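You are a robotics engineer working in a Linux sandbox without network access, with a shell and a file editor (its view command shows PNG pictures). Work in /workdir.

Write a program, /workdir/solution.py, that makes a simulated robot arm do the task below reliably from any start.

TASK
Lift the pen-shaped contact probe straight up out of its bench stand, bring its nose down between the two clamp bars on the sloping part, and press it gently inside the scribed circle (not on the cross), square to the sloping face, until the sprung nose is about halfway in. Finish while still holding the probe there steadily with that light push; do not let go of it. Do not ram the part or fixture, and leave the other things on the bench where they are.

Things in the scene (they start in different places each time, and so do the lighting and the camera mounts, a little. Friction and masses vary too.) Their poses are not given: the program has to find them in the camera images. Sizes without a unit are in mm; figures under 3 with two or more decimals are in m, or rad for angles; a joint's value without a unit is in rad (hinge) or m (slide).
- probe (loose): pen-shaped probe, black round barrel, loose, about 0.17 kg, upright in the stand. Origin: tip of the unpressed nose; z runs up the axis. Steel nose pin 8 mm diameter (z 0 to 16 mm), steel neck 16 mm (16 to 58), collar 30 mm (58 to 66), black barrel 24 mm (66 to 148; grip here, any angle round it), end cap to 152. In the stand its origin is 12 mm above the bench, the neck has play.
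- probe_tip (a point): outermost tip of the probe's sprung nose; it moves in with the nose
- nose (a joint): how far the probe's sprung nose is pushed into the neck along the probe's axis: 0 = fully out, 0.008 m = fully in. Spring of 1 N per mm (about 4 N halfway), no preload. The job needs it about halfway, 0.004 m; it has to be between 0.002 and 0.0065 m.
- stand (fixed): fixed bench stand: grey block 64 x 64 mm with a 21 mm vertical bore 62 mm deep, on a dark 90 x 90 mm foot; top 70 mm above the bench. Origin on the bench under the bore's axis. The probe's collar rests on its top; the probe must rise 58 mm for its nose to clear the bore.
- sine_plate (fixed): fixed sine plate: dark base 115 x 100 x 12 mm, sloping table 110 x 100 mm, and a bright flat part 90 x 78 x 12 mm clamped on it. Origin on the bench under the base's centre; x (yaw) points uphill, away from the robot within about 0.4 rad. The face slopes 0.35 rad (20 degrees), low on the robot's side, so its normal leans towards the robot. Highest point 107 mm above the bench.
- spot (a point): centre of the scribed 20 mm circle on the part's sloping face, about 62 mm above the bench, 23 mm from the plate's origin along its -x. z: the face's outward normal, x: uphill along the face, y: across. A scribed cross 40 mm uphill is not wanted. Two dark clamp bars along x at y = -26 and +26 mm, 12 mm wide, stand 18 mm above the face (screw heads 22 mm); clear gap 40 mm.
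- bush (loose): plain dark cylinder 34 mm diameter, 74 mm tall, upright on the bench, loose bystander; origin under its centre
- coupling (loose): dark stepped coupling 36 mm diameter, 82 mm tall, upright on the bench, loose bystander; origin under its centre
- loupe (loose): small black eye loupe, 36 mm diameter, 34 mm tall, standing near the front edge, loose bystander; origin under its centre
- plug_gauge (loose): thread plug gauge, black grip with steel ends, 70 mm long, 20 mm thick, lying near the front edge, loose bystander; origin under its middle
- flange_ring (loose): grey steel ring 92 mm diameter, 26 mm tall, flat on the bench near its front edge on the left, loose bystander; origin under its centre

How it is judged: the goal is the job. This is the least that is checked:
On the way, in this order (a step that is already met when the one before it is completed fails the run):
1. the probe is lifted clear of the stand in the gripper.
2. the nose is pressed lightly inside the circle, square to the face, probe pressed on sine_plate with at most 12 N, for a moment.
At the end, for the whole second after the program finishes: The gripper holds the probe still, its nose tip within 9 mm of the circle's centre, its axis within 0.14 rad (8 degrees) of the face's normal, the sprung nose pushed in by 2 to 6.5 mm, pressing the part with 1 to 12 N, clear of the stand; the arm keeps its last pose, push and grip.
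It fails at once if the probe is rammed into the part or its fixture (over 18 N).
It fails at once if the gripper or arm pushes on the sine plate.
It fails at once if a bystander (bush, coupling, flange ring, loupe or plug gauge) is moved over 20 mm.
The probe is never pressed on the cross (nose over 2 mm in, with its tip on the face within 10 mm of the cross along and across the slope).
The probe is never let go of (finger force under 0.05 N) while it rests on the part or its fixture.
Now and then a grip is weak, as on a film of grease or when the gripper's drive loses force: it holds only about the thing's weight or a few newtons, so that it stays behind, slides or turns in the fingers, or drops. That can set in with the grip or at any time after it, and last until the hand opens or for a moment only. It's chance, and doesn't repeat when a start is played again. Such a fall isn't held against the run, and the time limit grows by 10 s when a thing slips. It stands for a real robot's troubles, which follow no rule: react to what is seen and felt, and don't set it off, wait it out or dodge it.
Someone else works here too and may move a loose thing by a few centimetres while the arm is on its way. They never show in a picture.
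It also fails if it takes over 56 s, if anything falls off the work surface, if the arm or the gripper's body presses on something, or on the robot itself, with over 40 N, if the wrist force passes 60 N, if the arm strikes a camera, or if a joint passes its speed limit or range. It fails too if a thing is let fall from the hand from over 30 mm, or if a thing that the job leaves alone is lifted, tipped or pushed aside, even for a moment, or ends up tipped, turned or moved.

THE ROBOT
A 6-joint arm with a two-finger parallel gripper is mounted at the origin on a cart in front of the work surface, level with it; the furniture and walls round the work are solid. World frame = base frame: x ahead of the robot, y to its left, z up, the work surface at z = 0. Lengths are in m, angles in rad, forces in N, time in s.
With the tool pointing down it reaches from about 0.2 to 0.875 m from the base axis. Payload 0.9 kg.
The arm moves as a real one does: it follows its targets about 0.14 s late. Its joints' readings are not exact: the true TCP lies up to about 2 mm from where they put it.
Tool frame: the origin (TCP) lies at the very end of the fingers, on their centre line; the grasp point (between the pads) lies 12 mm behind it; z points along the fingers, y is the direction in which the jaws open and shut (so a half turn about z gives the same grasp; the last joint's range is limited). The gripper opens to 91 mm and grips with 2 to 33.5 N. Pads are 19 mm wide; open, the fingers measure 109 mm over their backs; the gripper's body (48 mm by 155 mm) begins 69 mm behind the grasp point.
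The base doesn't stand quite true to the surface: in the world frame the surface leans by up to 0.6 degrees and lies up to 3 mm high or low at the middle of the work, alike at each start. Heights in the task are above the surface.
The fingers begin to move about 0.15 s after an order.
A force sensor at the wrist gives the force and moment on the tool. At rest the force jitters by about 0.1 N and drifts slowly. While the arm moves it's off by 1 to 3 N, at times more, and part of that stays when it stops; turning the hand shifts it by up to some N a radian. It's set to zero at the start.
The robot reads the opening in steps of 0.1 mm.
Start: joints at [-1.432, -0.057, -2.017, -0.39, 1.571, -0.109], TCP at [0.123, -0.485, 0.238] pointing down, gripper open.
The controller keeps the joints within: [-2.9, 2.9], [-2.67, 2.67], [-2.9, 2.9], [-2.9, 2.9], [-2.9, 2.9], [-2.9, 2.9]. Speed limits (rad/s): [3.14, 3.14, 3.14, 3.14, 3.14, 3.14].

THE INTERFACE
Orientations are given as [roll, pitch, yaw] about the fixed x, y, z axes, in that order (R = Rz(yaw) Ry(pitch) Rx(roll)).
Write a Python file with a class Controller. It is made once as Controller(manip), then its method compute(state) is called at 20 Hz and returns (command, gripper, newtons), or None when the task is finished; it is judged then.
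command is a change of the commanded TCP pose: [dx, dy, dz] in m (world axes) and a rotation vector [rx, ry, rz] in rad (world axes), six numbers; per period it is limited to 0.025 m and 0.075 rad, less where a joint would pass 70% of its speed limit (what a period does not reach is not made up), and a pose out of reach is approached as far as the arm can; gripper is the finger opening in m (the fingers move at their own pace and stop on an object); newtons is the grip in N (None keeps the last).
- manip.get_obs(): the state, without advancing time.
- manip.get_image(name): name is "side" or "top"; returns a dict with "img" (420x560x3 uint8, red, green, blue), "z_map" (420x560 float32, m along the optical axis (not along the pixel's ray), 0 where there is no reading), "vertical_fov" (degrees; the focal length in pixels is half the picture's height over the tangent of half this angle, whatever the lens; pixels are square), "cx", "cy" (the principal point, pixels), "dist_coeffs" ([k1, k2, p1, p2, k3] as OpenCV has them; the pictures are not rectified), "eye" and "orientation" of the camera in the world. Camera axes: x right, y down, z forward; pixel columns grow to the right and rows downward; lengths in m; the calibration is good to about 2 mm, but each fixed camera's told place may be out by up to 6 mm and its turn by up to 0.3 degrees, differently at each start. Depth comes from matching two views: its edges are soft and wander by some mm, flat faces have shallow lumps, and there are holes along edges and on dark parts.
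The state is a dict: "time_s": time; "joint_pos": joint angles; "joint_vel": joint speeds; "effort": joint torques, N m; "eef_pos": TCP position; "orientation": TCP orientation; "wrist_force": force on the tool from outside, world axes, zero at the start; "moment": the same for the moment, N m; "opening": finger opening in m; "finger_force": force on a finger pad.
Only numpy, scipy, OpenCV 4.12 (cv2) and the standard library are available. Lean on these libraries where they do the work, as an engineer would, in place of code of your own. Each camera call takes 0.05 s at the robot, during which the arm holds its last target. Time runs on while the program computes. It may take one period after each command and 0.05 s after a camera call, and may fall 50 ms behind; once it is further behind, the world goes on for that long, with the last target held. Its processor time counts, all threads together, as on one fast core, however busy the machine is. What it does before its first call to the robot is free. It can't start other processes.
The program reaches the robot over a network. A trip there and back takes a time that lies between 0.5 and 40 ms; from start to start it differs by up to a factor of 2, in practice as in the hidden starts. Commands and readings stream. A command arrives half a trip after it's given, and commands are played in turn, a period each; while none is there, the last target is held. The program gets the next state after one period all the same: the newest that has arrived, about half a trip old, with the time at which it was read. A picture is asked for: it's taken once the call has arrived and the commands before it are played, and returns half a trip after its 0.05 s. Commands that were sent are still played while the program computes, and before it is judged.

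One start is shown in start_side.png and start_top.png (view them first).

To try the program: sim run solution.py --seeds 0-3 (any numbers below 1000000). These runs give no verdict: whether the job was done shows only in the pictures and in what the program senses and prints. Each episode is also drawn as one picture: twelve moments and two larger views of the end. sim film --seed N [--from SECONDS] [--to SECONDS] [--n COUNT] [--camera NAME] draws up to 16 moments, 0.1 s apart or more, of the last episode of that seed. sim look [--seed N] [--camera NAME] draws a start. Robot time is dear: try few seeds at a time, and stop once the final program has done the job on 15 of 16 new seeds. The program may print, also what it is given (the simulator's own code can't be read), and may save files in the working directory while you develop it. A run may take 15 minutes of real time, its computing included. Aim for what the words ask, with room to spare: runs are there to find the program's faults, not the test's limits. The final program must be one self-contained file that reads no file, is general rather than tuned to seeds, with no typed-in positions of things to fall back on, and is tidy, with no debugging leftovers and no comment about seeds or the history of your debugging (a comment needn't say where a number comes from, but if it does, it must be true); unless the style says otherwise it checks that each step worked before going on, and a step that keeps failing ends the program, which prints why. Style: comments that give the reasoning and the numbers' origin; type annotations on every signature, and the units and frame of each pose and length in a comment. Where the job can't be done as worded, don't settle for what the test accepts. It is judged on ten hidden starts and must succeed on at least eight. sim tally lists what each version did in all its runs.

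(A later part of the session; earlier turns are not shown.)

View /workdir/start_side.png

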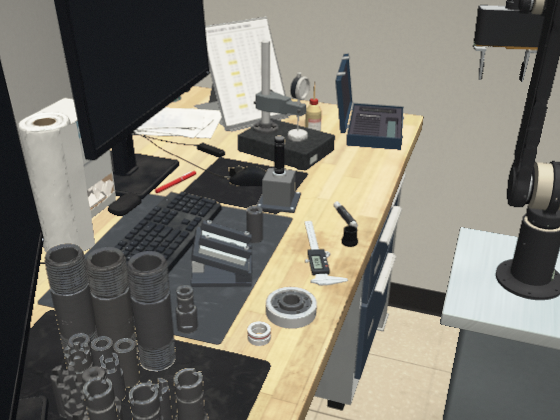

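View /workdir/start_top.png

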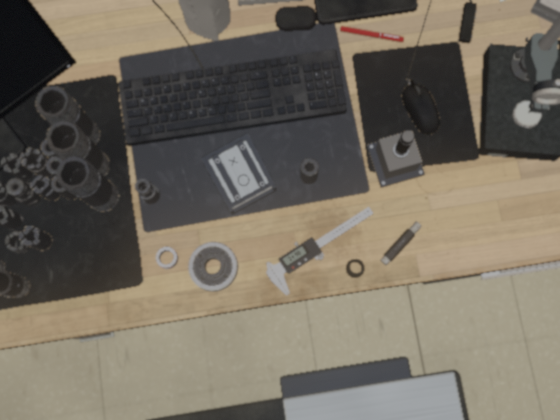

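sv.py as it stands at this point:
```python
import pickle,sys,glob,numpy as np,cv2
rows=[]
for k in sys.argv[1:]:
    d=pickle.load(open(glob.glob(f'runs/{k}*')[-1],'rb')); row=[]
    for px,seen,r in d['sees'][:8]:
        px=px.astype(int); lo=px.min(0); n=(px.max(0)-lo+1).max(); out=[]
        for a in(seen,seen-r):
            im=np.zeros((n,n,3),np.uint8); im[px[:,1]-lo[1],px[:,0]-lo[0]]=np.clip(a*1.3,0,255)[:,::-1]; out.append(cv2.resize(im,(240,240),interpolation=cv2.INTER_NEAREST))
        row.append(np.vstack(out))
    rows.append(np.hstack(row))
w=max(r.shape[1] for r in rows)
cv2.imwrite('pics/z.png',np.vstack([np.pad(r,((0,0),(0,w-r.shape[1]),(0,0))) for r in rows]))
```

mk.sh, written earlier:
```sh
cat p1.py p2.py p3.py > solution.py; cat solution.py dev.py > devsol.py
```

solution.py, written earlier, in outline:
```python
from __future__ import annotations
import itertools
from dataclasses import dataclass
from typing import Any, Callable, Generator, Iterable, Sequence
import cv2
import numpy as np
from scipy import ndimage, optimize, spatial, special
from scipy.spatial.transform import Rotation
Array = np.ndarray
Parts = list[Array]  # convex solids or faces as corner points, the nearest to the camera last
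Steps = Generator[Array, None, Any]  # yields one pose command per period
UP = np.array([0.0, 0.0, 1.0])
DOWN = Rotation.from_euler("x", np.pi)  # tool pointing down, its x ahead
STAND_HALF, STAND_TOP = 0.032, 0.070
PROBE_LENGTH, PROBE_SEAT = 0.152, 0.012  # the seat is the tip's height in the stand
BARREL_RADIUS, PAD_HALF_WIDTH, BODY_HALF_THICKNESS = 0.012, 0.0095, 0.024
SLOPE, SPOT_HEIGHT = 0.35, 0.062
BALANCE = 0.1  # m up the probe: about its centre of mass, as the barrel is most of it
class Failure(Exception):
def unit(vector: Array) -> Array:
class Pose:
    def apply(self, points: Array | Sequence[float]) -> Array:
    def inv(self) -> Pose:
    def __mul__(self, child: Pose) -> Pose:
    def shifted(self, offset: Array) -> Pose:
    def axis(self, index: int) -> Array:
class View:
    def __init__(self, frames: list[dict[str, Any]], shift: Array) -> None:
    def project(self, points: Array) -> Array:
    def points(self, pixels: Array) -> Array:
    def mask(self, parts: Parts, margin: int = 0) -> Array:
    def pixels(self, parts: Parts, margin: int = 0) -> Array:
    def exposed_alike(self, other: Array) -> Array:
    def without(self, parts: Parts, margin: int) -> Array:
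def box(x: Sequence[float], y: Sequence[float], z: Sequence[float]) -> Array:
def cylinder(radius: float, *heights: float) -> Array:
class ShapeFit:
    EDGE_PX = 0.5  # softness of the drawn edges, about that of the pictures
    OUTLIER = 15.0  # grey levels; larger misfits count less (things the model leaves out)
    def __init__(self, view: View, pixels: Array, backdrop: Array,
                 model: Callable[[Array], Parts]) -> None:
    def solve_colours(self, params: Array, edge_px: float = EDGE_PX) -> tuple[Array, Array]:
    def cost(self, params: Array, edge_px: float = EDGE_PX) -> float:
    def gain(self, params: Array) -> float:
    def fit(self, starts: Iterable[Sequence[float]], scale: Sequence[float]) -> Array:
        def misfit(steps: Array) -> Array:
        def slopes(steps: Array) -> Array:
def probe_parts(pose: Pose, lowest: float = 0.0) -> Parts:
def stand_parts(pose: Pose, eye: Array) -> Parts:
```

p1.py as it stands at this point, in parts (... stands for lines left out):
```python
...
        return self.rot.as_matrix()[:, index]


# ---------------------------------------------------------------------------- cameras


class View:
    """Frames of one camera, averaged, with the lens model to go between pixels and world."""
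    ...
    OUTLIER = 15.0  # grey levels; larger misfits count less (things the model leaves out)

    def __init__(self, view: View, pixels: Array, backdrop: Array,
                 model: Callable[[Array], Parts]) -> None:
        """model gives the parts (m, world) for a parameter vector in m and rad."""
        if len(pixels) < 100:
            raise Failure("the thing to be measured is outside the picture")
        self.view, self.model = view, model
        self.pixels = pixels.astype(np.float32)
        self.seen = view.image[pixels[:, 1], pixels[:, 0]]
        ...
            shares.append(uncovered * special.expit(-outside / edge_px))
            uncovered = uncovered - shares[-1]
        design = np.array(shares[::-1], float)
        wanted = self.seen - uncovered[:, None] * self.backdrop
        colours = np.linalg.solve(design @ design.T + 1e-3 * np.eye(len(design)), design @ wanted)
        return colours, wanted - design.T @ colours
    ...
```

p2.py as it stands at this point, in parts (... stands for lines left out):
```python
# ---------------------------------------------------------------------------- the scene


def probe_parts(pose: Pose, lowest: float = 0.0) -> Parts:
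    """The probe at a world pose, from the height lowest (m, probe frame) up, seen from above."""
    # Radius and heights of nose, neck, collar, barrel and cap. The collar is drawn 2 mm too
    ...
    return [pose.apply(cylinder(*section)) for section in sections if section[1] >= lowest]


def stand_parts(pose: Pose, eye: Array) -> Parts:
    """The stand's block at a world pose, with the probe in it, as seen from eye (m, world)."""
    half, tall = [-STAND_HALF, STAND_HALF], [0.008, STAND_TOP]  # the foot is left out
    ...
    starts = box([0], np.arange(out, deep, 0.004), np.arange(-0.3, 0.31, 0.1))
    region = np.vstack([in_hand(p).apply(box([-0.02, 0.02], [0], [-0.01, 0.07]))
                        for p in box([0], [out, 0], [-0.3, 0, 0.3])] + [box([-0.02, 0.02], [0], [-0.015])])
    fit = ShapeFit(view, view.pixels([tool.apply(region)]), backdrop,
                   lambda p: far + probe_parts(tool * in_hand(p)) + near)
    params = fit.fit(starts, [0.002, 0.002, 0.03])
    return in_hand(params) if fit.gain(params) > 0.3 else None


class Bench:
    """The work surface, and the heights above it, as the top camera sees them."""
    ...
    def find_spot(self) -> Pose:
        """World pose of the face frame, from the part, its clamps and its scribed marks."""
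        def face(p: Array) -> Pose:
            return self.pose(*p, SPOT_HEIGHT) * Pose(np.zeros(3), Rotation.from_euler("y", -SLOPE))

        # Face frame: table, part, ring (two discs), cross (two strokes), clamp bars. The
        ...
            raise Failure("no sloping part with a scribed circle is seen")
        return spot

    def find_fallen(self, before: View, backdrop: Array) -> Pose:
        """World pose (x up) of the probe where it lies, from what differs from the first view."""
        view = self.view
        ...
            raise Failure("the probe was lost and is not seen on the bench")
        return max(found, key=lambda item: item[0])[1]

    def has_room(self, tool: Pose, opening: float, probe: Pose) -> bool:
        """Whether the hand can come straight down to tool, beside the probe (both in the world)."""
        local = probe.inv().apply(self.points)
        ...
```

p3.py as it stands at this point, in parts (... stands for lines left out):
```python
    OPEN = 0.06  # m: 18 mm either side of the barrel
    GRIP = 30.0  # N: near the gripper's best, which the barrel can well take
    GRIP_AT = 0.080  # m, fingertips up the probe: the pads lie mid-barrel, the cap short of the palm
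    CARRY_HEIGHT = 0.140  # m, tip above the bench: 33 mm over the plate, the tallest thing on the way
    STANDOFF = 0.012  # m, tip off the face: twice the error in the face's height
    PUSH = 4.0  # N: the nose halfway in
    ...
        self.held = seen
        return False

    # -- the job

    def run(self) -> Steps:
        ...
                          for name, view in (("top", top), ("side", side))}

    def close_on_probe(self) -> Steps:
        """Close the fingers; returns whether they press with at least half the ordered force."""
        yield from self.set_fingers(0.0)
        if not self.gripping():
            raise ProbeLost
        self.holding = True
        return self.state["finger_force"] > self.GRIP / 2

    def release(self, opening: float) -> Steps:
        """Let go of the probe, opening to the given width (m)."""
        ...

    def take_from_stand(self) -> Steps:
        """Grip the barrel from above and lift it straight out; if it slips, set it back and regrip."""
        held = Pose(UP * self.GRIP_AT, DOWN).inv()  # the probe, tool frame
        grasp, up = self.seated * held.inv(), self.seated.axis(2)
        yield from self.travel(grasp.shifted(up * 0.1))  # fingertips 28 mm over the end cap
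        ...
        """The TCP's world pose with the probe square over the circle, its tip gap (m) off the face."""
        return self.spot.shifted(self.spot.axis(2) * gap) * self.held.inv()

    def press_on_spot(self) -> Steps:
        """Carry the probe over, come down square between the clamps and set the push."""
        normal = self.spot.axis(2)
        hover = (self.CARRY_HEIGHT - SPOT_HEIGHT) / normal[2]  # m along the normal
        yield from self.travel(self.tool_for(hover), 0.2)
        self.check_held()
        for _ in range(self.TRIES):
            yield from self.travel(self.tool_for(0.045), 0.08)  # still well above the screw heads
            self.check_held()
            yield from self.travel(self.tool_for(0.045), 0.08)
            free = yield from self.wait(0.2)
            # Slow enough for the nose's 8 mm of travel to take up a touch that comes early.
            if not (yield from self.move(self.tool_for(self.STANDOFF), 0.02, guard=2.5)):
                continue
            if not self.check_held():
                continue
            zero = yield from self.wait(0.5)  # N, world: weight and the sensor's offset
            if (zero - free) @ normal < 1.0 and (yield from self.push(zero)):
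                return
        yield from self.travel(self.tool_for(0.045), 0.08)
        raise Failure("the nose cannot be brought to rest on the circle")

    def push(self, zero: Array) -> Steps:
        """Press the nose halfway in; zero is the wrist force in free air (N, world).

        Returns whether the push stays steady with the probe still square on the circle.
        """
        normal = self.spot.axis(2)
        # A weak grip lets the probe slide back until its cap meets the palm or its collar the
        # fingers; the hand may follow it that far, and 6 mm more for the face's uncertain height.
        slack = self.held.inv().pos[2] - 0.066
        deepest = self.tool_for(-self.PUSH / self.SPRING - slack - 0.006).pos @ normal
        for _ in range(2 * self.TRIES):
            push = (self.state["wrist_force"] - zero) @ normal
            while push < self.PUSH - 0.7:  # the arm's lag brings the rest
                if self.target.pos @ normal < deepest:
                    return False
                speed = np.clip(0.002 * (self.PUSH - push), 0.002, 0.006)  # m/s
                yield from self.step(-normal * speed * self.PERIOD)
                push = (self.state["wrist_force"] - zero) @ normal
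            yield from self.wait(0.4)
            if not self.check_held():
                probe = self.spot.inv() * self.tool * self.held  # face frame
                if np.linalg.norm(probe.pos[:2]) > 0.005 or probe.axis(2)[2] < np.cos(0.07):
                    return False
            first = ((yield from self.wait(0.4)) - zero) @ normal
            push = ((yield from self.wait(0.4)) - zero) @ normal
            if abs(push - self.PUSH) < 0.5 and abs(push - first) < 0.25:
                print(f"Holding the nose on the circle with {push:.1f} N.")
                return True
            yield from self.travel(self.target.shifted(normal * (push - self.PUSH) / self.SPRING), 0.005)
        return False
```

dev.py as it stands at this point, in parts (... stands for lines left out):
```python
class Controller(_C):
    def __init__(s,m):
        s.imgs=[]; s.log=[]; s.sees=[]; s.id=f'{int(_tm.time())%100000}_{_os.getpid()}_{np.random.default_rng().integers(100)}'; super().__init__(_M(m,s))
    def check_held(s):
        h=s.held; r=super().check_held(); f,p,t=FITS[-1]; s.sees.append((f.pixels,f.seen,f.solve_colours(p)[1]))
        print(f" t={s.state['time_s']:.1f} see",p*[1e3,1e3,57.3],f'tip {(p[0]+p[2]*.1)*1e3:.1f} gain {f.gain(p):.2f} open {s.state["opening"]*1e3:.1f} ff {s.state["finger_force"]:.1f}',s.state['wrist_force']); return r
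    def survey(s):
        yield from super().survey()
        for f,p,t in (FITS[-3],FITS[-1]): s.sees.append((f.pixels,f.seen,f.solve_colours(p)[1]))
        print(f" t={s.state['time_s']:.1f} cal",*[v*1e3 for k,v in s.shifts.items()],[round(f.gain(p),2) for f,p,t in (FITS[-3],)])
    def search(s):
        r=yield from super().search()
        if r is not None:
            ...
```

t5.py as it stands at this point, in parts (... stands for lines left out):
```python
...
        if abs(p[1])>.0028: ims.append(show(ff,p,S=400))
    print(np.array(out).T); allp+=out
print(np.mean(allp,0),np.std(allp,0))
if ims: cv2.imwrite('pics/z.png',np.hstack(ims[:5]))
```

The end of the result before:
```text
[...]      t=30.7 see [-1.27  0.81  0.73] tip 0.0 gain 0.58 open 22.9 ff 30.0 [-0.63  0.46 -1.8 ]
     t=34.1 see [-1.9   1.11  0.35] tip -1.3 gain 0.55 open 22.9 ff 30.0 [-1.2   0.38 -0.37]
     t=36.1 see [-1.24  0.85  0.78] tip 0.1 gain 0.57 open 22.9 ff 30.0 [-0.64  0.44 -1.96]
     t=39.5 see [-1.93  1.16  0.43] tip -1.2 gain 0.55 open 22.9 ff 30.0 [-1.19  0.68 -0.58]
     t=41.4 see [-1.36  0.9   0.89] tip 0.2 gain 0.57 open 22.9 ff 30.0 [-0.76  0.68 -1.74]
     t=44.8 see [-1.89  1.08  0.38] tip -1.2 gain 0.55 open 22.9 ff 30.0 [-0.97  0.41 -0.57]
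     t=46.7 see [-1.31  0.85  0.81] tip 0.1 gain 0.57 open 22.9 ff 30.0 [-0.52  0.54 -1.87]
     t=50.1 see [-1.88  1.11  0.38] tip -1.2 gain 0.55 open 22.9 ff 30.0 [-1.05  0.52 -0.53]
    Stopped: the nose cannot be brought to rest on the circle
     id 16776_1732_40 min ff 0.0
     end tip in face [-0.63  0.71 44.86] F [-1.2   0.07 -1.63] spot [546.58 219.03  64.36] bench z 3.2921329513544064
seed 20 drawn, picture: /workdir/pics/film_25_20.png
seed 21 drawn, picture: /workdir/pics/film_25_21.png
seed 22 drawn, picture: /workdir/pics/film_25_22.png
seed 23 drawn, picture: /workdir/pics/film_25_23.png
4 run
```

```bash
cd /workdir; python3 sv.py 16776_1727 16776_1730 16776_1732
```

View /workdir/pics/z.png

View /workdir/pics/film_25_20.png

View /workdir/pics/film_25_22.png

View /workdir/pics/film_25_23.png

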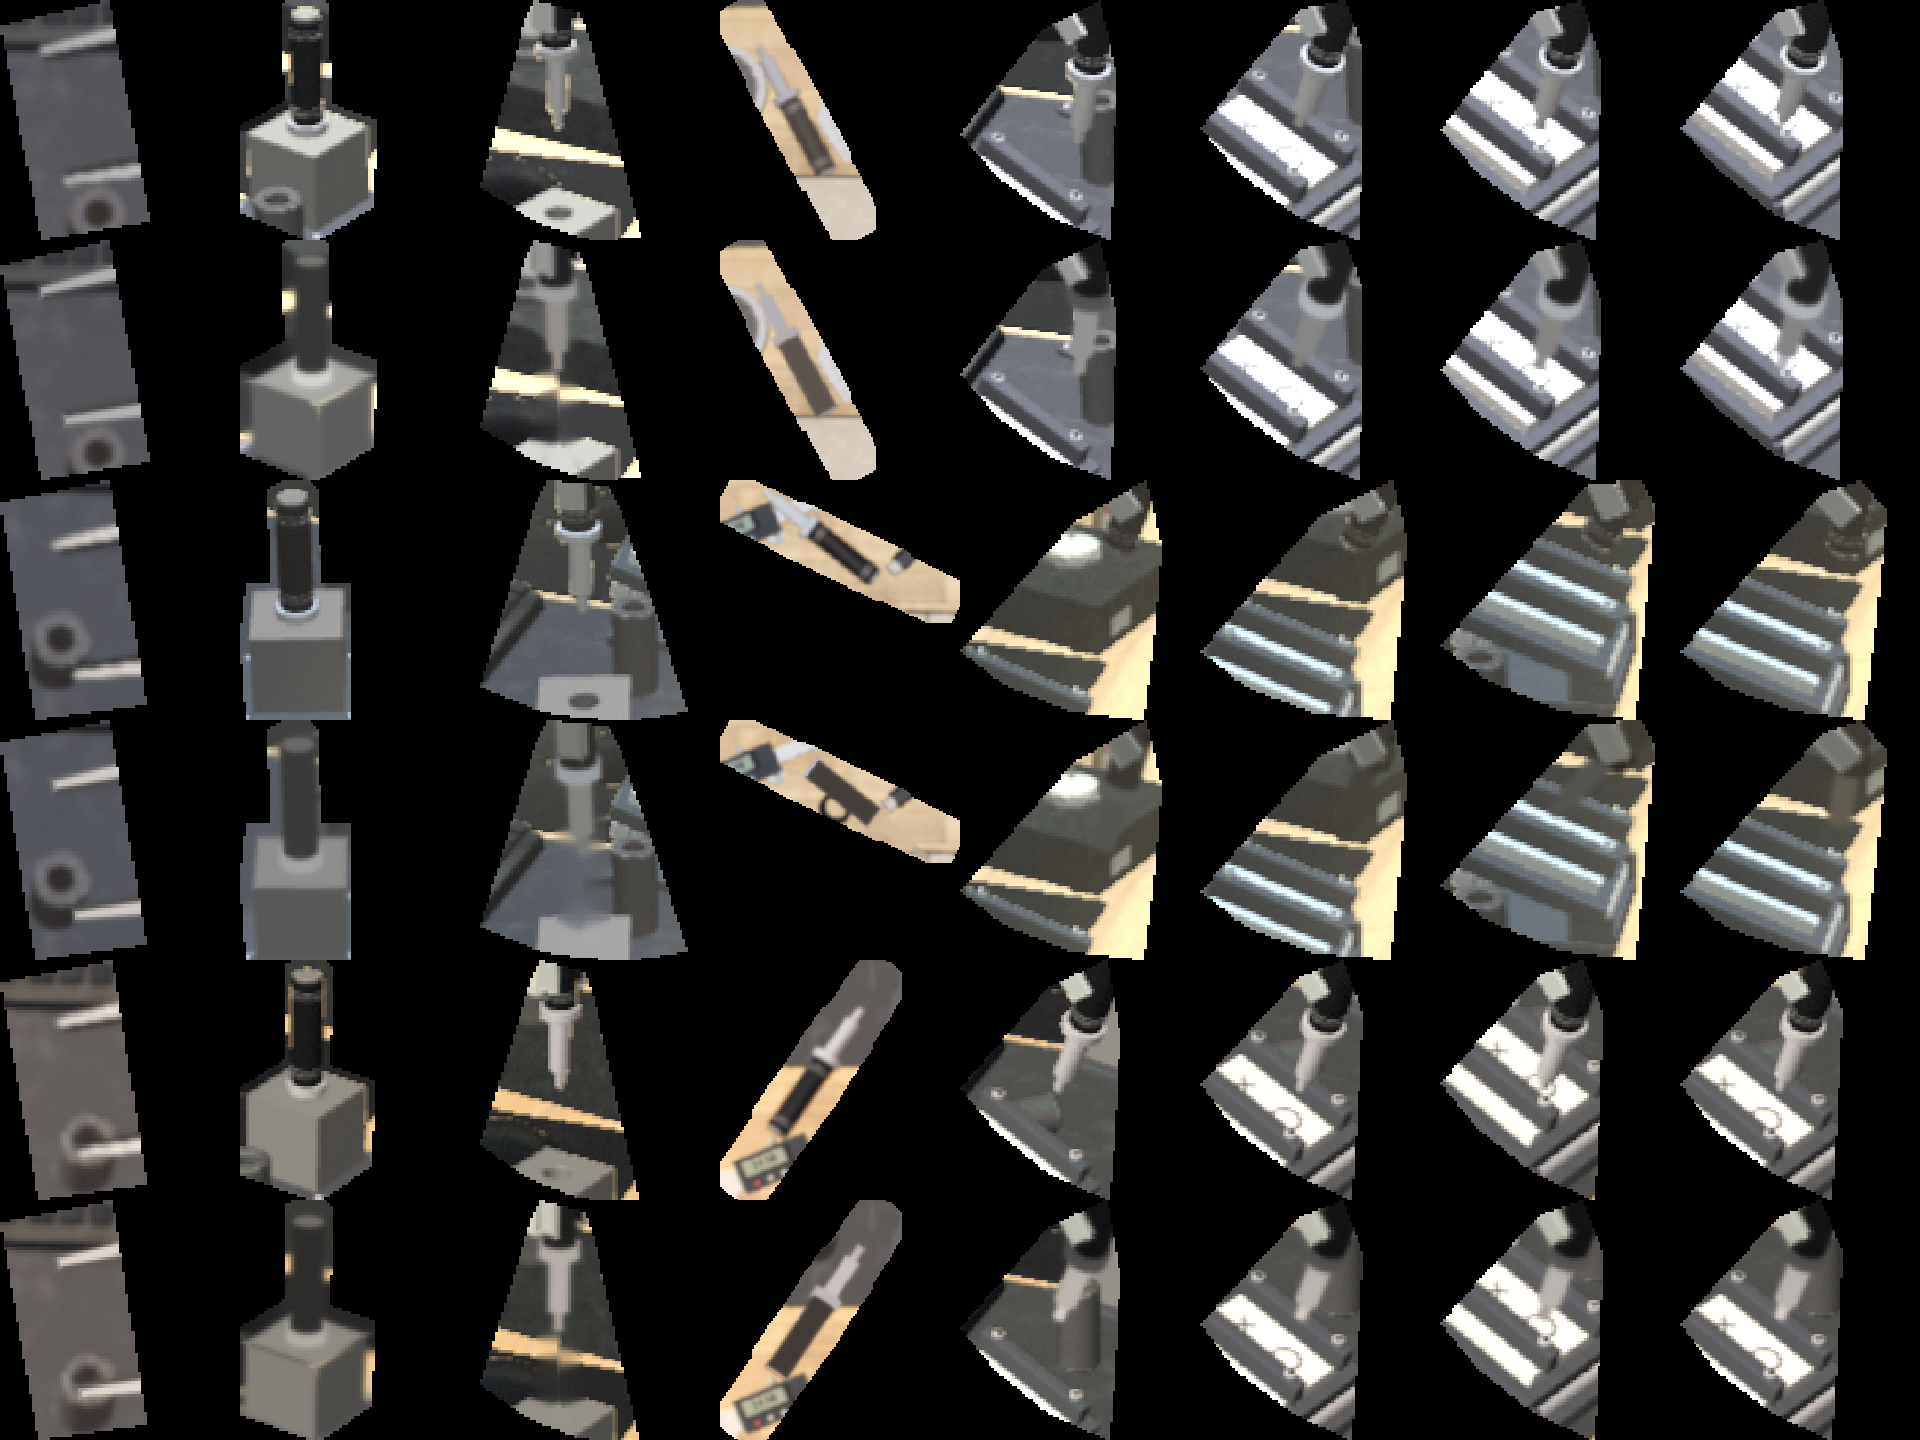

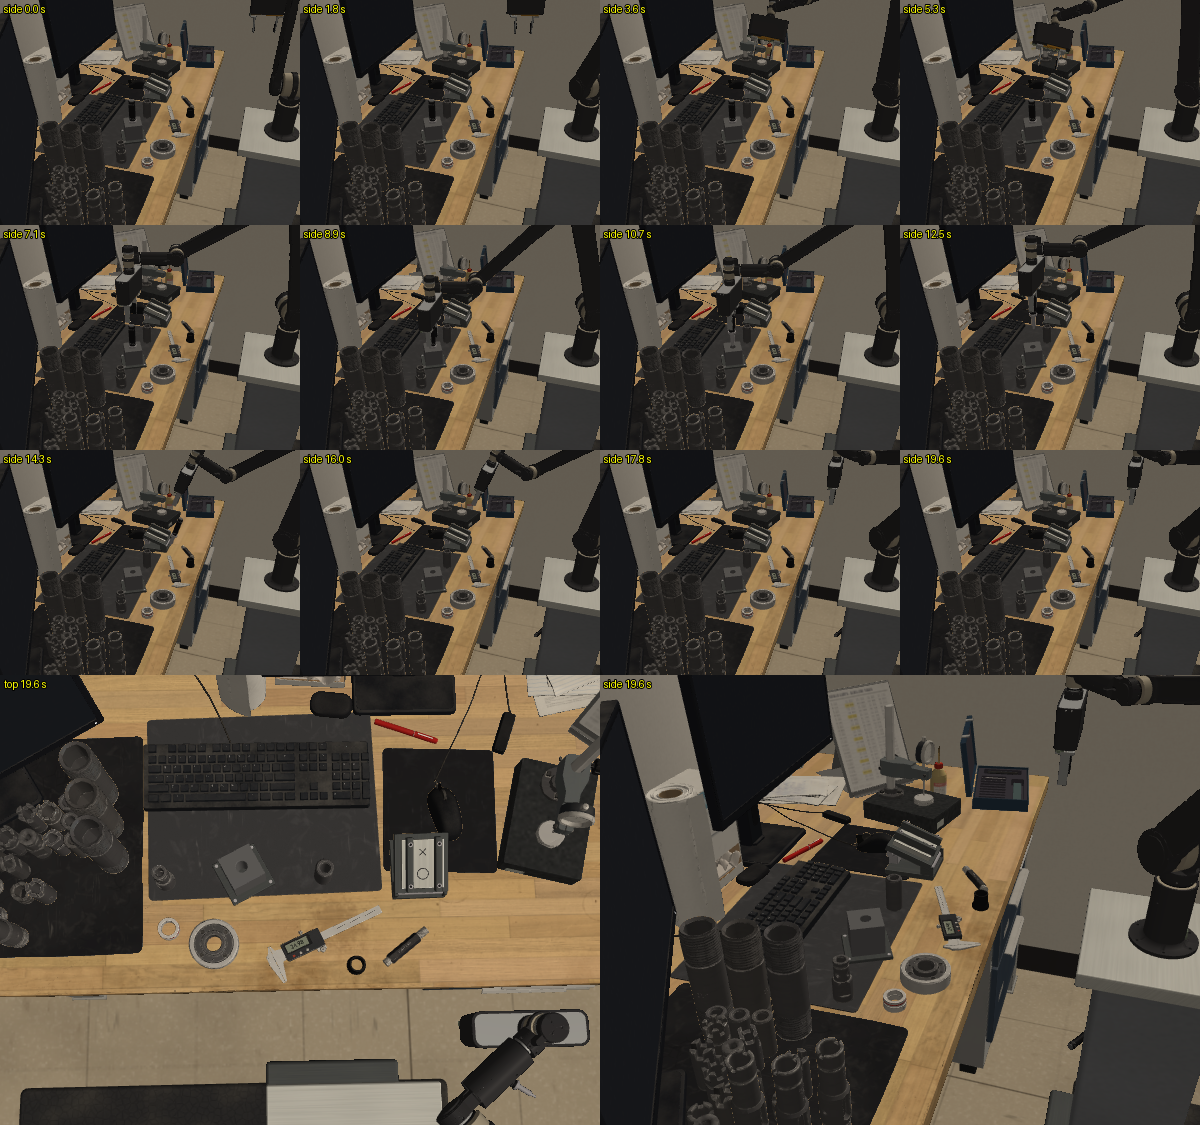

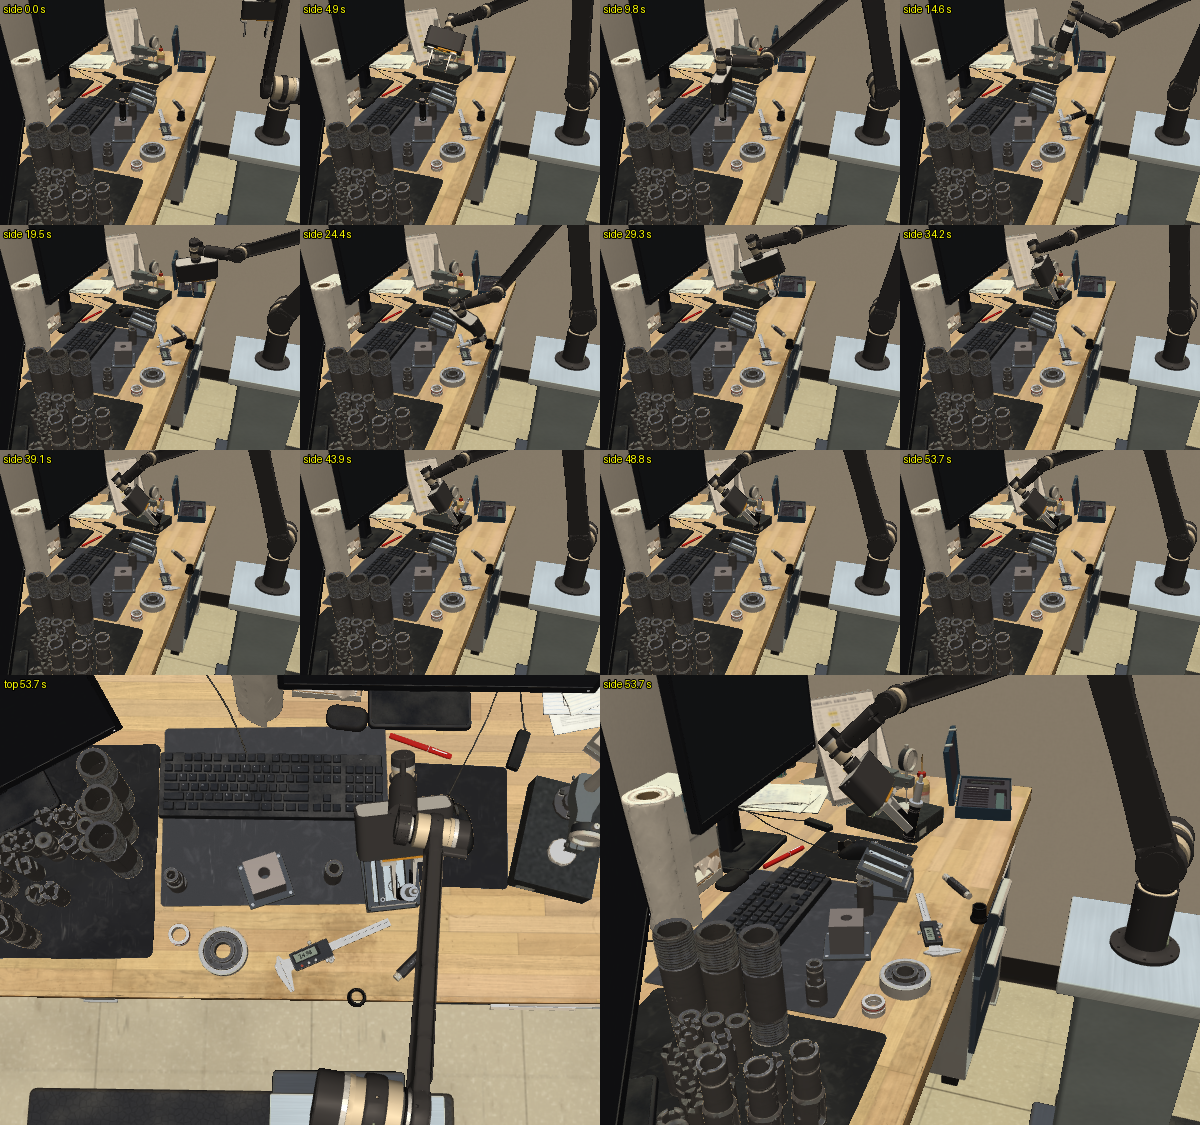

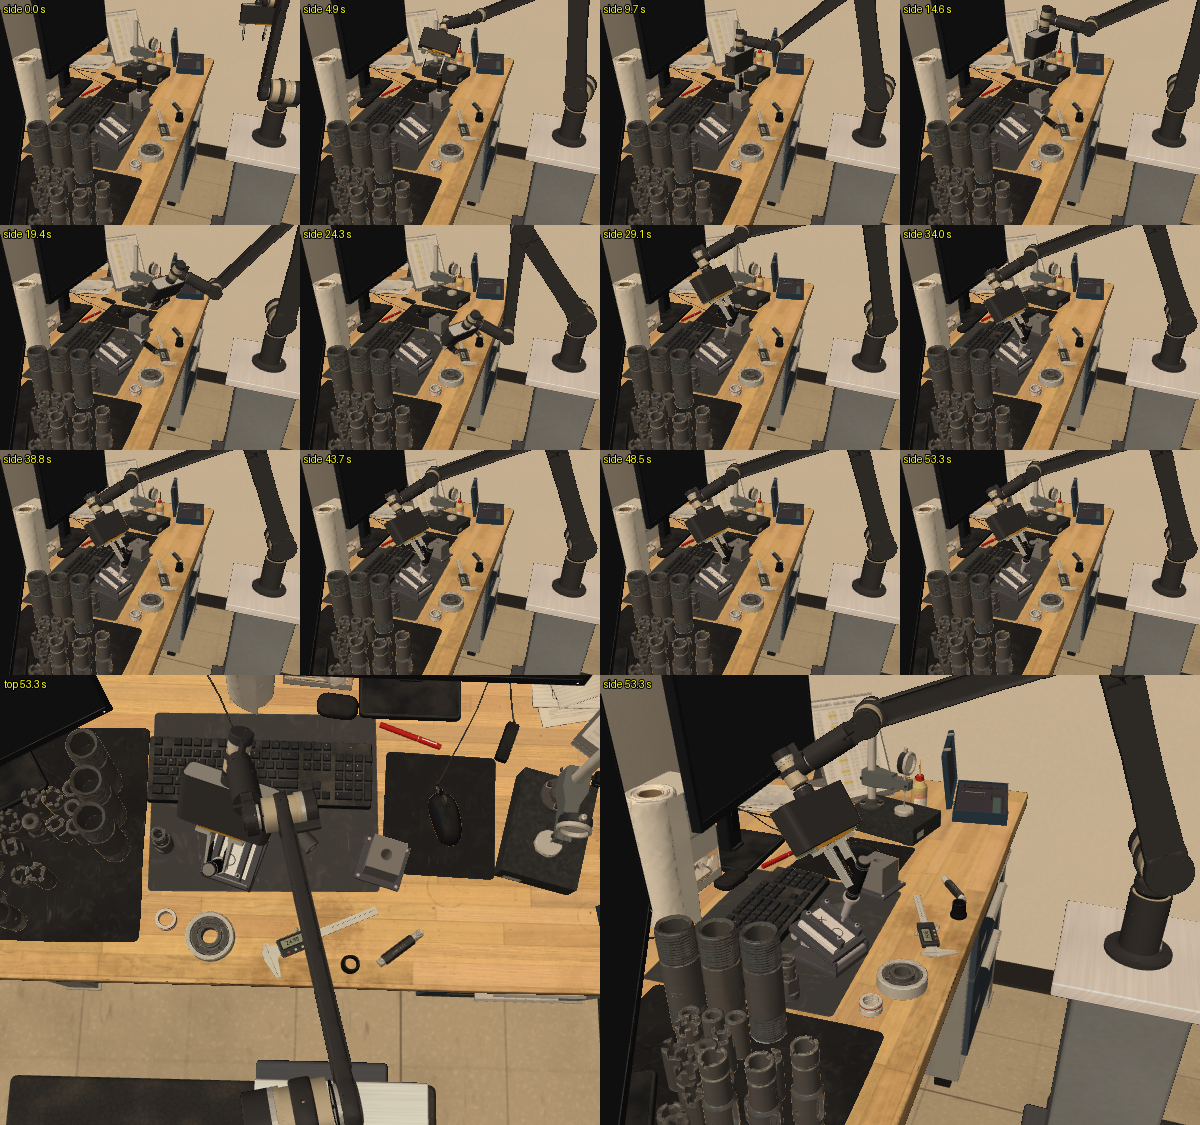

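```bash
cd /workdir; python3 - <<'E'
s=open('p1.py').read()
s=s.replace('''                 model: Callable[[Array], Parts]) -> None:
        """model gives the parts (m, world) for a parameter vector in m and rad."""''','''                 model: Callable[[Array], Parts], paints: Sequence[int] | None = None) -> None:
        """model gives the parts (m, world) for a parameter vector in m and rad.

        paints numbers each part's colour, where parts are to share one.
        """''')
s=s.replace("self.view, self.model = view, model","self.view, self.model, self.paints = view, model, paints")
s=s.replace('''        wanted = self.seen''','''        if self.paints is not None:
            design = np.eye(max(self.paints) + 1)[:, self.paints] @ design
        wanted = self.seen''')
open('p1.py','w').write(s)

s=open('p2.py').read()
s=s.replace('''    fit = ShapeFit(view, view.pixels([tool.apply(region)]), backdrop,
                   lambda p: far + probe_parts(tool * in_hand(p)) + near)
    params = fit.fit(starts, [0.002, 0.002, 0.03])
    return in_hand(params) if fit.gain(params) > 0.3 else None
''','''    fit = ShapeFit(view, view.pixels([tool.apply(region)]), backdrop,
                   lambda p: far + probe_parts(tool * in_hand(p)) + near,
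                   paints=[2, 3, 4, *PROBE_PAINTS, 5, 6, 7])
    params = fit.fit(starts, [0.002, 0.002, 0.03])
    return in_hand(params) if fit.gain(params) > 0.25 and shows_probe(fit, params) else None
''')
s=s.replace('''def probe_parts(''','''PROBE_PAINTS = (0, 0, 0, 1, 1)  # of probe_parts: steel up to the collar, black above


def probe_parts(''')
s=s.replace('''def stand_parts(''','''def shows_probe(fit: ShapeFit, params: Array) -> bool:
    """Whether a fit with PROBE_PAINTS has found steel that is clearly brighter than the barrel."""
    steel, black = fit.solve_colours(params)[0].mean(axis=1)[:2]
    return steel > black + 15


def stand_parts(''',1)
a=s.index("    def find_fallen"); b=s.index("    def has_room")
s=s[:a]+'''    def lying(self, params: Array, rest: Array) -> Pose:
        """World pose (x up) of a lying probe.

        params: x, y of its balance point (m) and the nose's yaw (rad); rest: that point's
        height above the surface (m) and the nose's rise (rad).
        """
        barrel = self.pose(*params, rest[0]) * turned_about_y(-np.pi / 2 - rest[1])
        return barrel.shifted(-barrel.axis(2) * BALANCE)

    def fit_lying(self, centre: Array, backdrop: Array) -> tuple[float, Pose]:
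        """The best lying probe near centre (m, world), and how much of the picture it explains."""
        rest = np.array([0.013, 0.03])  # on its collar and the barrel's end
        patch = self.view.pixels([self.pose(*centre[:2], 0, rest[0]).apply(cylinder(0.12, 0))])
        scale = [0.002, 0.002, 0.03]

        def model(params: Array) -> Parts:
            return probe_parts(self.lying(params, rest))

        rough = ShapeFit(self.view, patch[patch.sum(axis=1) % 2 == 0], backdrop, model, PROBE_PAINTS)
        params = rough.fit([(centre[0] - d * np.cos(yaw), centre[1] - d * np.sin(yaw), yaw)
                            for yaw in np.arange(0, 2 * np.pi, 0.2) for d in (0, 0.02, 0.04, 0.06)], scale)
        # The barrel alone fits either way round, so the other way gets a try of its own.
        params = min(params, rough.fit([params + [0, 0, np.pi]], scale), key=rough.cost)

        # It may have come to rest on something: read the barrel's crest near both ends.
        ends = np.array([-0.02, 0.035])  # m from the balance point
        crests = [self.lying(params, rest).apply(box([BARREL_RADIUS], [0], BALANCE + end + [-0.008, 0.008]))
                  for end in ends]
        axis = [np.nanmedian(self.height(self.view.points(self.view.pixels([crest], 1)))) - BARREL_RADIUS
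                for crest in crests]
        if np.min(axis) > 0 and np.max(axis) > rest[0] + 0.006:
            slope, height = np.polyfit(ends, axis, 1)
            rest = np.array([height, -np.arctan(slope)])
            params = rough.fit([params + [0, 0, 0]], scale)
        explained = np.abs(rough.seen - rough.backdrop).mean() - rough.cost(params)
        return explained if shows_probe(rough, params) else 0.0, self.lying(params, rest)

    def find_fallen(self, before: View, backdrop: Array) -> Pose:
        """World pose (x up) of the probe where it lies, from what differs from the first view."""
        nearer = np.nan_to_num(before.depth - self.view.depth).astype(np.float32)  # m
        changed = np.abs(self.view.image - self.view.exposed_alike(backdrop)).max(axis=2) > 20
        changed |= cv2.medianBlur(nearer, 5) > 0.012
        changed &= ~ndimage.binary_dilation(nearer > 0.15, iterations=8)  # the arm
        labels = ndimage.label(ndimage.binary_closing(ndimage.binary_opening(changed), iterations=2))[0]
        found = []
        for label in np.flatnonzero(np.bincount(labels.ravel()) > 150)[1:]:  # the probe covers some 800
            points = self.view.points(np.argwhere(labels == label)[:, ::-1])
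            points = points[self.height(points) > -0.01]  # the floor does not count
            if len(points) > 100 and np.median(self.height(points)) < 0.12:
                found.append(self.fit_lying(points.mean(axis=0), backdrop))
        explained, probe = max(found, key=lambda item: item[0], default=(0.0, None))
        if explained < 0.4:
            raise Failure("the probe was lost and is not seen on the bench")
        return probe

'''+s[b:]
s=s.replace("[params + [0, 0, 0]]","[params]").replace("BALANCE + end + [-0.008, 0.008]","BALANCE + end + np.array([-0.008, 0.008])")
s=s.replace('Pose(np.zeros(3), Rotation.from_euler("y", -SLOPE))','turned_about_y(-SLOPE)')
open('p2.py','w').write(s)
s=open('p1.py').read()
s=s.replace('''

# ---------------------------------------------------------------------------- cameras''','''

def turned_about_y(angle: float) -> Pose:
    """A frame turned about its parent's y axis, rad."""
    return Pose(np.zeros(3), Rotation.from_euler("y", angle))


# ---------------------------------------------------------------------------- cameras''')
open('p1.py','w').write(s)

s=open('p3.py').read()
s=s.replace("CARRY_HEIGHT = 0.140  # m, tip above the bench: 33 mm","CARRY_HEIGHT = 0.130  # m, tip above the bench: 23 mm")
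a=s.index("    def check_held"); b=s.index("    # -- the job")
s=s[:a]+'''    def see_probe(self) -> Pose:
        """The probe's pose in the tool frame, from the side camera."""
        seen = held_probe(self.look("side"), self.backdrops["side"], self.tool,
                          self.state["opening"], self.held)
        if seen is None:
            print("The side camera does not make out the probe; going by the grip and the wrist force.")
        return seen or self.held

    def note_slip(self) -> None:
        """Look at the probe in the hand and, if it has slipped, take its new pose."""
        seen = self.see_probe()
        # The camera is good to 2 or 3 mm at the tip; a change under 5 mm is not believed.
        change = self.held.inv() * seen
        if np.linalg.norm(change.pos) > 0.005 or change.rot.magnitude() > 0.07:
            print(f"The probe has slipped: its tip by {1000 * np.linalg.norm(change.pos):.0f} mm.")
            self.held = seen

    def on_line(self) -> bool:
        """Look whether the probe is square over the circle, to about half of what the job allows."""
        self.note_slip()
        probe = self.spot.inv() * self.tool * self.held  # face frame
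        return np.linalg.norm(probe.pos[:2]) < 0.004 and probe.axis(2)[2] > np.cos(0.07)

'''+s[b:]
a=s.index("        held = Pose(UP * self.GRIP_AT"); b=s.index("    def search")
s=s[:a]+'''        self.held = Pose(UP * self.GRIP_AT, DOWN).inv()
        grasp, up = self.seated * self.held.inv(), self.seated.axis(2)
        yield from self.travel(grasp.shifted(up * 0.1))  # fingertips 28 mm over the end cap
        for attempt in range(1, self.TRIES + 1):
            yield from self.travel(grasp, 0.1)
            if (yield from self.close_on_probe()):
                yield from self.travel(grasp.shifted(up * (self.CARRY_HEIGHT - PROBE_SEAT)), 0.1)
                # Even 3 mm betrays a weak grip. The same slide after a fresh grip is more
                # likely the camera's error, so the limit widens.
                slid = self.see_probe().pos[2] - self.held.pos[2]
                if slid < 0.003 * attempt and self.firm():
                    return
                # Back down the same line, to leave the collar 3 mm above its seat.
                yield from self.move(grasp.shifted(up * (max(slid, 0) + 0.003)), 0.04, guard=5.0)
            print("The grip is weak; gripping again.")
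            yield from self.release(self.OPEN)
        raise Failure("the grip on the probe does not hold")

'''+s[b:]
s=s.replace('''returns whether they press with at least half the ordered force."""''','''returns whether they press firmly."""''').replace('''        return self.state["finger_force"] > self.GRIP / 2
''','''        return self.firm()
''')
s=s.replace('''    def look(''','''    def firm(self) -> bool:
        """Whether the fingers press with at least half the ordered force."""
        return self.state["finger_force"] > self.GRIP / 2

    def look(''')
s=s[:s.index("    def press_on_spot")]+'''    def press_on_spot(self) -> Steps:
        """Carry the probe over, come down square between the clamps and set the push."""
        normal = self.spot.axis(2)
        hover = (self.CARRY_HEIGHT - SPOT_HEIGHT) / normal[2]  # m along the normal
        yield from self.travel(self.tool_for(hover), 0.2)
        for _ in range(self.TRIES):
            if not self.on_line():
                yield from self.travel(self.tool_for(hover), 0.08)
                self.note_slip()
            zero = yield from self.wait(0.25)  # N, world: the weight and the sensor's offset
            # Slow enough for the nose's 8 mm of travel to take up a touch that comes early.
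            yield from self.move(self.tool_for(self.STANDOFF), 0.025, guard=2.5)
            if self.on_line():
                # A fresh zero is better, unless the probe has slid down onto the face already.
                force = yield from self.wait(0.3)
                if (yield from self.push(force if (force - zero) @ normal < 0.8 else zero)):
                    return
            hover = 0.04  # m: back out past the screw heads before lining up again
            gap = (self.spot.inv() * self.target * self.held).pos[2]
            yield from self.travel(self.target.shifted(normal * max(hover - gap, 0)), 0.05)
        raise Failure("the nose cannot be brought to rest on the circle")

    def push(self, zero: Array) -> Steps:
        """Press the nose halfway in; zero is the wrist force in free air (N, world).

        Returns whether the push stays steady with the probe still square on the circle.
        """
        normal = self.spot.axis(2)
        # A weak grip lets the probe slide back until its cap meets the palm or its collar the
        # fingers; the hand may follow it that far, and 6 mm more for the face's uncertain height.
        slack = self.held.inv().pos[2] - 0.066
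        deepest = self.tool_for(-self.PUSH / self.SPRING - slack - 0.006).pos @ normal
        for _ in range(2 * self.TRIES):
            loaded = 0.0  # m moved against the spring
            while (push := (self.state["wrist_force"] - zero) @ normal) < self.PUSH - 0.6:
                if self.target.pos @ normal < deepest:
                    return False
                # Ease off as the push builds; the arm's lag brings the last 0.6 N. More than
                # 6 mm without that push is the probe sliding, which needs no easing.
                speed = 0.007 if loaded > 0.006 else np.clip(0.002 * (self.PUSH - push), 0.002, 0.007)
                loaded += speed * self.PERIOD * (push > 1.0)
                yield from self.step(-normal * speed * self.PERIOD)
            yield from self.wait(0.3)
            if not self.on_line():
                return False
            first = ((yield from self.wait(0.4)) - zero) @ normal
            push = ((yield from self.wait(0.4)) - zero) @ normal
            if abs(push - self.PUSH) < 0.5 and abs(push - first) < 0.25:
                print(f"Holding the nose on the circle with {push:.1f} N.")
                return True
            yield from self.travel(self.target.shifted(normal * (push - self.PUSH) / self.SPRING), 0.005)
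        return False
'''
open('p3.py','w').write(s)
s=open('dev.py').read()
s=s.replace("def check_held(s)","def see_probe(s)").replace("super().check_held()","super().see_probe()")
open('dev.py','w').write(s)
E
sh mk.sh; cat > t6.py <<'E'
from solution import *
import pickle,glob,time,sys
np.set_printoptions(suppress=True,precision=2,linewidth=170)
ims=[]
_l=Bench.fit_lying
def l(s,c,b): r=_l(s,c,b); print('  cand',c,r[0]); return r
Bench.fit_lying=l
for fn in sorted(glob.glob(sys.argv[1])):
    d=pickle.load(open(fn,'rb')); I=d['imgs']; sh=d['shifts']['top']; tops=[x[2] for x in I if x[0]=='top']
    if len(tops)<10: continue
    b=Bench(View(tops[:4],sh)); st=b.find_stand(); bg=b.view.without(probe_parts(st.shifted(UP*.012),.058),2); t=time.time()
    n=Bench(View(tops[-4:],sh)); im=cv2.resize(n.view.image[...,::-1].astype(np.uint8),None,fx=2,fy=2)
    try:
        p=n.find_fallen(b.view,bg); print(fn,p.apply([0,0,.1])*1e3,-p.axis(2),time.time()-t)
        for q in probe_parts(p): cv2.polylines(im,[cv2.convexHull((n.view.project(q)*2+1).astype(np.int32))],True,(0,0,255))
    except Failure as e: print(fn,e)
    ims.append(im[150:680,200:1000])
ims+=[0*ims[0]]*(len(ims)%2)
cv2.imwrite('pics/z.png',np.vstack([np.hstack(ims[i:i+2]) for i in range(0,len(ims),2)]))
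E
python3 t6.py 'runs/*'; sed -i "s#'runs/\*'#sys.argv[1]#; s#'pics/z.png'#'pics/y.png'#" t5.py; python3 t5.py 'old/*'; cat > t7.py <<'E'
from solution import *
import pickle,glob
np.set_printoptions(suppress=True,precision=1,linewidth=170)
for k in('16776_1727','16776_1732'):
    d=pickle.load(open(glob.glob(f'runs/{k}*')[0],'rb')); I=d['imgs']; b=Bench(View([x[2] for x in I[:4]],d['shifts']['top'])); st=b.find_stand(); sh=d['shifts']['side']; side=View([x[2] for x in I[4:6]],sh)
    bg=side.without(probe_parts(st.shifted(UP*.012),.058),2)
    e=Pose(-UP*.0046,Rotation.from_euler('y',1.0))*Pose(UP*.1,DOWN).inv()
    for n,s,fr in [x for x in I if x[0]=='side'][3:8]:
        T=Pose(s['eef_pos'],Rotation.from_euler('xyz',s['orientation'])); r=held_probe(View([fr],sh),bg,T,s['opening'],e); print(k,r and ((e.inv()*r).pos*1e3,(e.inv()*r).rot.as_rotvec()[1]*57))
E
python3 t7.py
```

View /workdir/pics/z.png

```text
  cand [0.38 0.18 0.02] 3.3864503
runs/16776_1727_60.pkl [369.97 171.93  13.07] [0.87 0.49 0.04] 0.4238150119781494
runs/16776_1728_95.pkl the probe was lost and is not seen on the bench
  cand [ 0.38 -0.02  0.02] 3.4833784
runs/16776_1730_97.pkl [386.89 -11.71  17.18] [0.61 0.79 0.03] 0.29740262031555176
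  cand [0.61 0.09 0.03] 0.0
  cand [0.49 0.05 0.02] 5.5145273
runs/16776_1732_40.pkl [478.51  59.83  15.78] [ 0.84 -0.54  0.04] 0.5840797424316406
old/16539_1483_18.pkl 1 0.82  [-10.   -2.1  -1.7] [-10.1  -2.1  -1.9] 0.83 0.44
[[1.2 1.9 2.1 2.4 0.4]
 [0.1 2.2 2.6 2.3 2.1]
 [0.9 1.5 1.5 1.8 0.3]
 [5.5 6.5 6.7 6.1 5.8]]
old/16539_1484_89.pkl 1 0.87  [-2.  -2.8  2.5] [-2.  -2.7  2.4] 0.84 0.43
[[ 0.7  1.4  1.7  1.2  0.6]
 [ 0.3 -0.5 -0.8  0.7  0.1]
 [ 0.6 -0.9  0.1 -1.1 -1.5]
 [ 3.2  6.5  5.2  4.5  5.3]]
old/16539_1486_3.pkl 1 0.88  [ 4.2 -1.   3.7] [ 4.2 -0.8  3.5] 0.76 0.42
[[-1.3 -1.5  0.4  0.  -0.3 -0.8]
 [-3.7  0.4  0.5  0.6  1.4  1.4]
 [-0.9 -1.1 -0.9 -1.  -1.6 -1.8]
 [ 4.2  4.3  5.7  5.3  5.6  6.3]]
old/16539_1488_59.pkl 1 0.87  [-1.1 -4.1  6.9] [ 6.3 -7.8 17.9] 0.74 0.36
[[ 0.2  2.2  1.8  1.4  2.2  1.5  1.6  1.5  1.3]
 [ 0.   1.7  1.8  2.3  2.3  2.3  2.   2.4  2.4]
 [-0.8  0.1 -0.6 -0.5 -0.1 -0.5 -0.8 -0.5 -0.7]
 [ 4.5  6.2  5.7  5.9  5.6  5.9  5.6  6.   6.1]]
old/16572_1518_22.pkl 1 0.86  [-4.  -4.   3.3] [-4.1 -3.9  3.1] 0.78 0.35
[[-1.2  1.1  0.8  1.3  1.1]
 [-0.5 -0.8 -0.5 -0.3 -0.5]
 [-0.9 -0.8 -0.3 -0.2 -0.2]
 [ 4.6  6.3  6.5  6.1  5.9]]
old/16573_1526_70.pkl 1 0.89  [ 2.5 -3.6  7.6] [ 2.5 -3.4  7.3] 0.76 0.33
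[[ 0.2  4.2  5.1  3.6  3.2]
 [-0.4  1.2  1.5  2.1  3.3]
 [-1.9 -0.3  0.7 -0.5 -0.6]
 [ 4.4  4.5  4.8  5.   5.3]]
old/16581_1534_61.pkl 1 0.88  [-3.1 -0.3 -1.3] [-3.2 -0.2 -1.4] 0.82 0.36
[[ 3.2  1.5  0.1  0.5 -0.3]
 [ 1.7  0.8  1.1  2.1  1.6]
 [ 3.6  0.8  0.5  0.2 -0.1]
 [ 3.2  5.5  4.2  4.9  5. ]]
old/16584_1542_59.pkl 1 0.87  [ 2.6  2.5 -2.9] [ 2.6  2.6 -3.1] 0.77 0.35
[[-0.5  0.9  1.6  0.8  0.1]
 [ 0.2 -0.1  0.3  1.1  1.2]
 [-0.8 -0.1  0.6 -0.1 -0.6]
 [ 5.   6.8  6.   6.   6. ]]
[ 1.1  0.9 -0.2  5.4] [1.4 1.3 1.  0.9]
16776_1727 (array([-19.2,   0. ,   7.9]), np.float64(8.751424523528144))
16776_1727 (array([-17.7,   0. ,  14.6]), np.float64(8.542900520153585))
16776_1727 (array([-20.6,   0. ,  11.1]), np.float64(9.885457227278964))
16776_1727 (array([-20.6,   0. ,  15.1]), np.float64(10.575222089333229))
16776_1732 (array([-0.8, -0. ,  4.7]), np.float64(-2.011421293770763))
16776_1732 (array([ 0.1, -0. ,  5.3]), np.float64(-3.0135348878351604))
16776_1732 (array([-3.4, -0. ,  4.9]), np.float64(-0.41325166265019075))
16776_1732 (array([ 0. , -0. ,  5.4]), np.float64(-2.987183567495327))
16776_1732 (array([-3.3, -0. ,  4.9]), np.float64(-0.43436309387670236))
```

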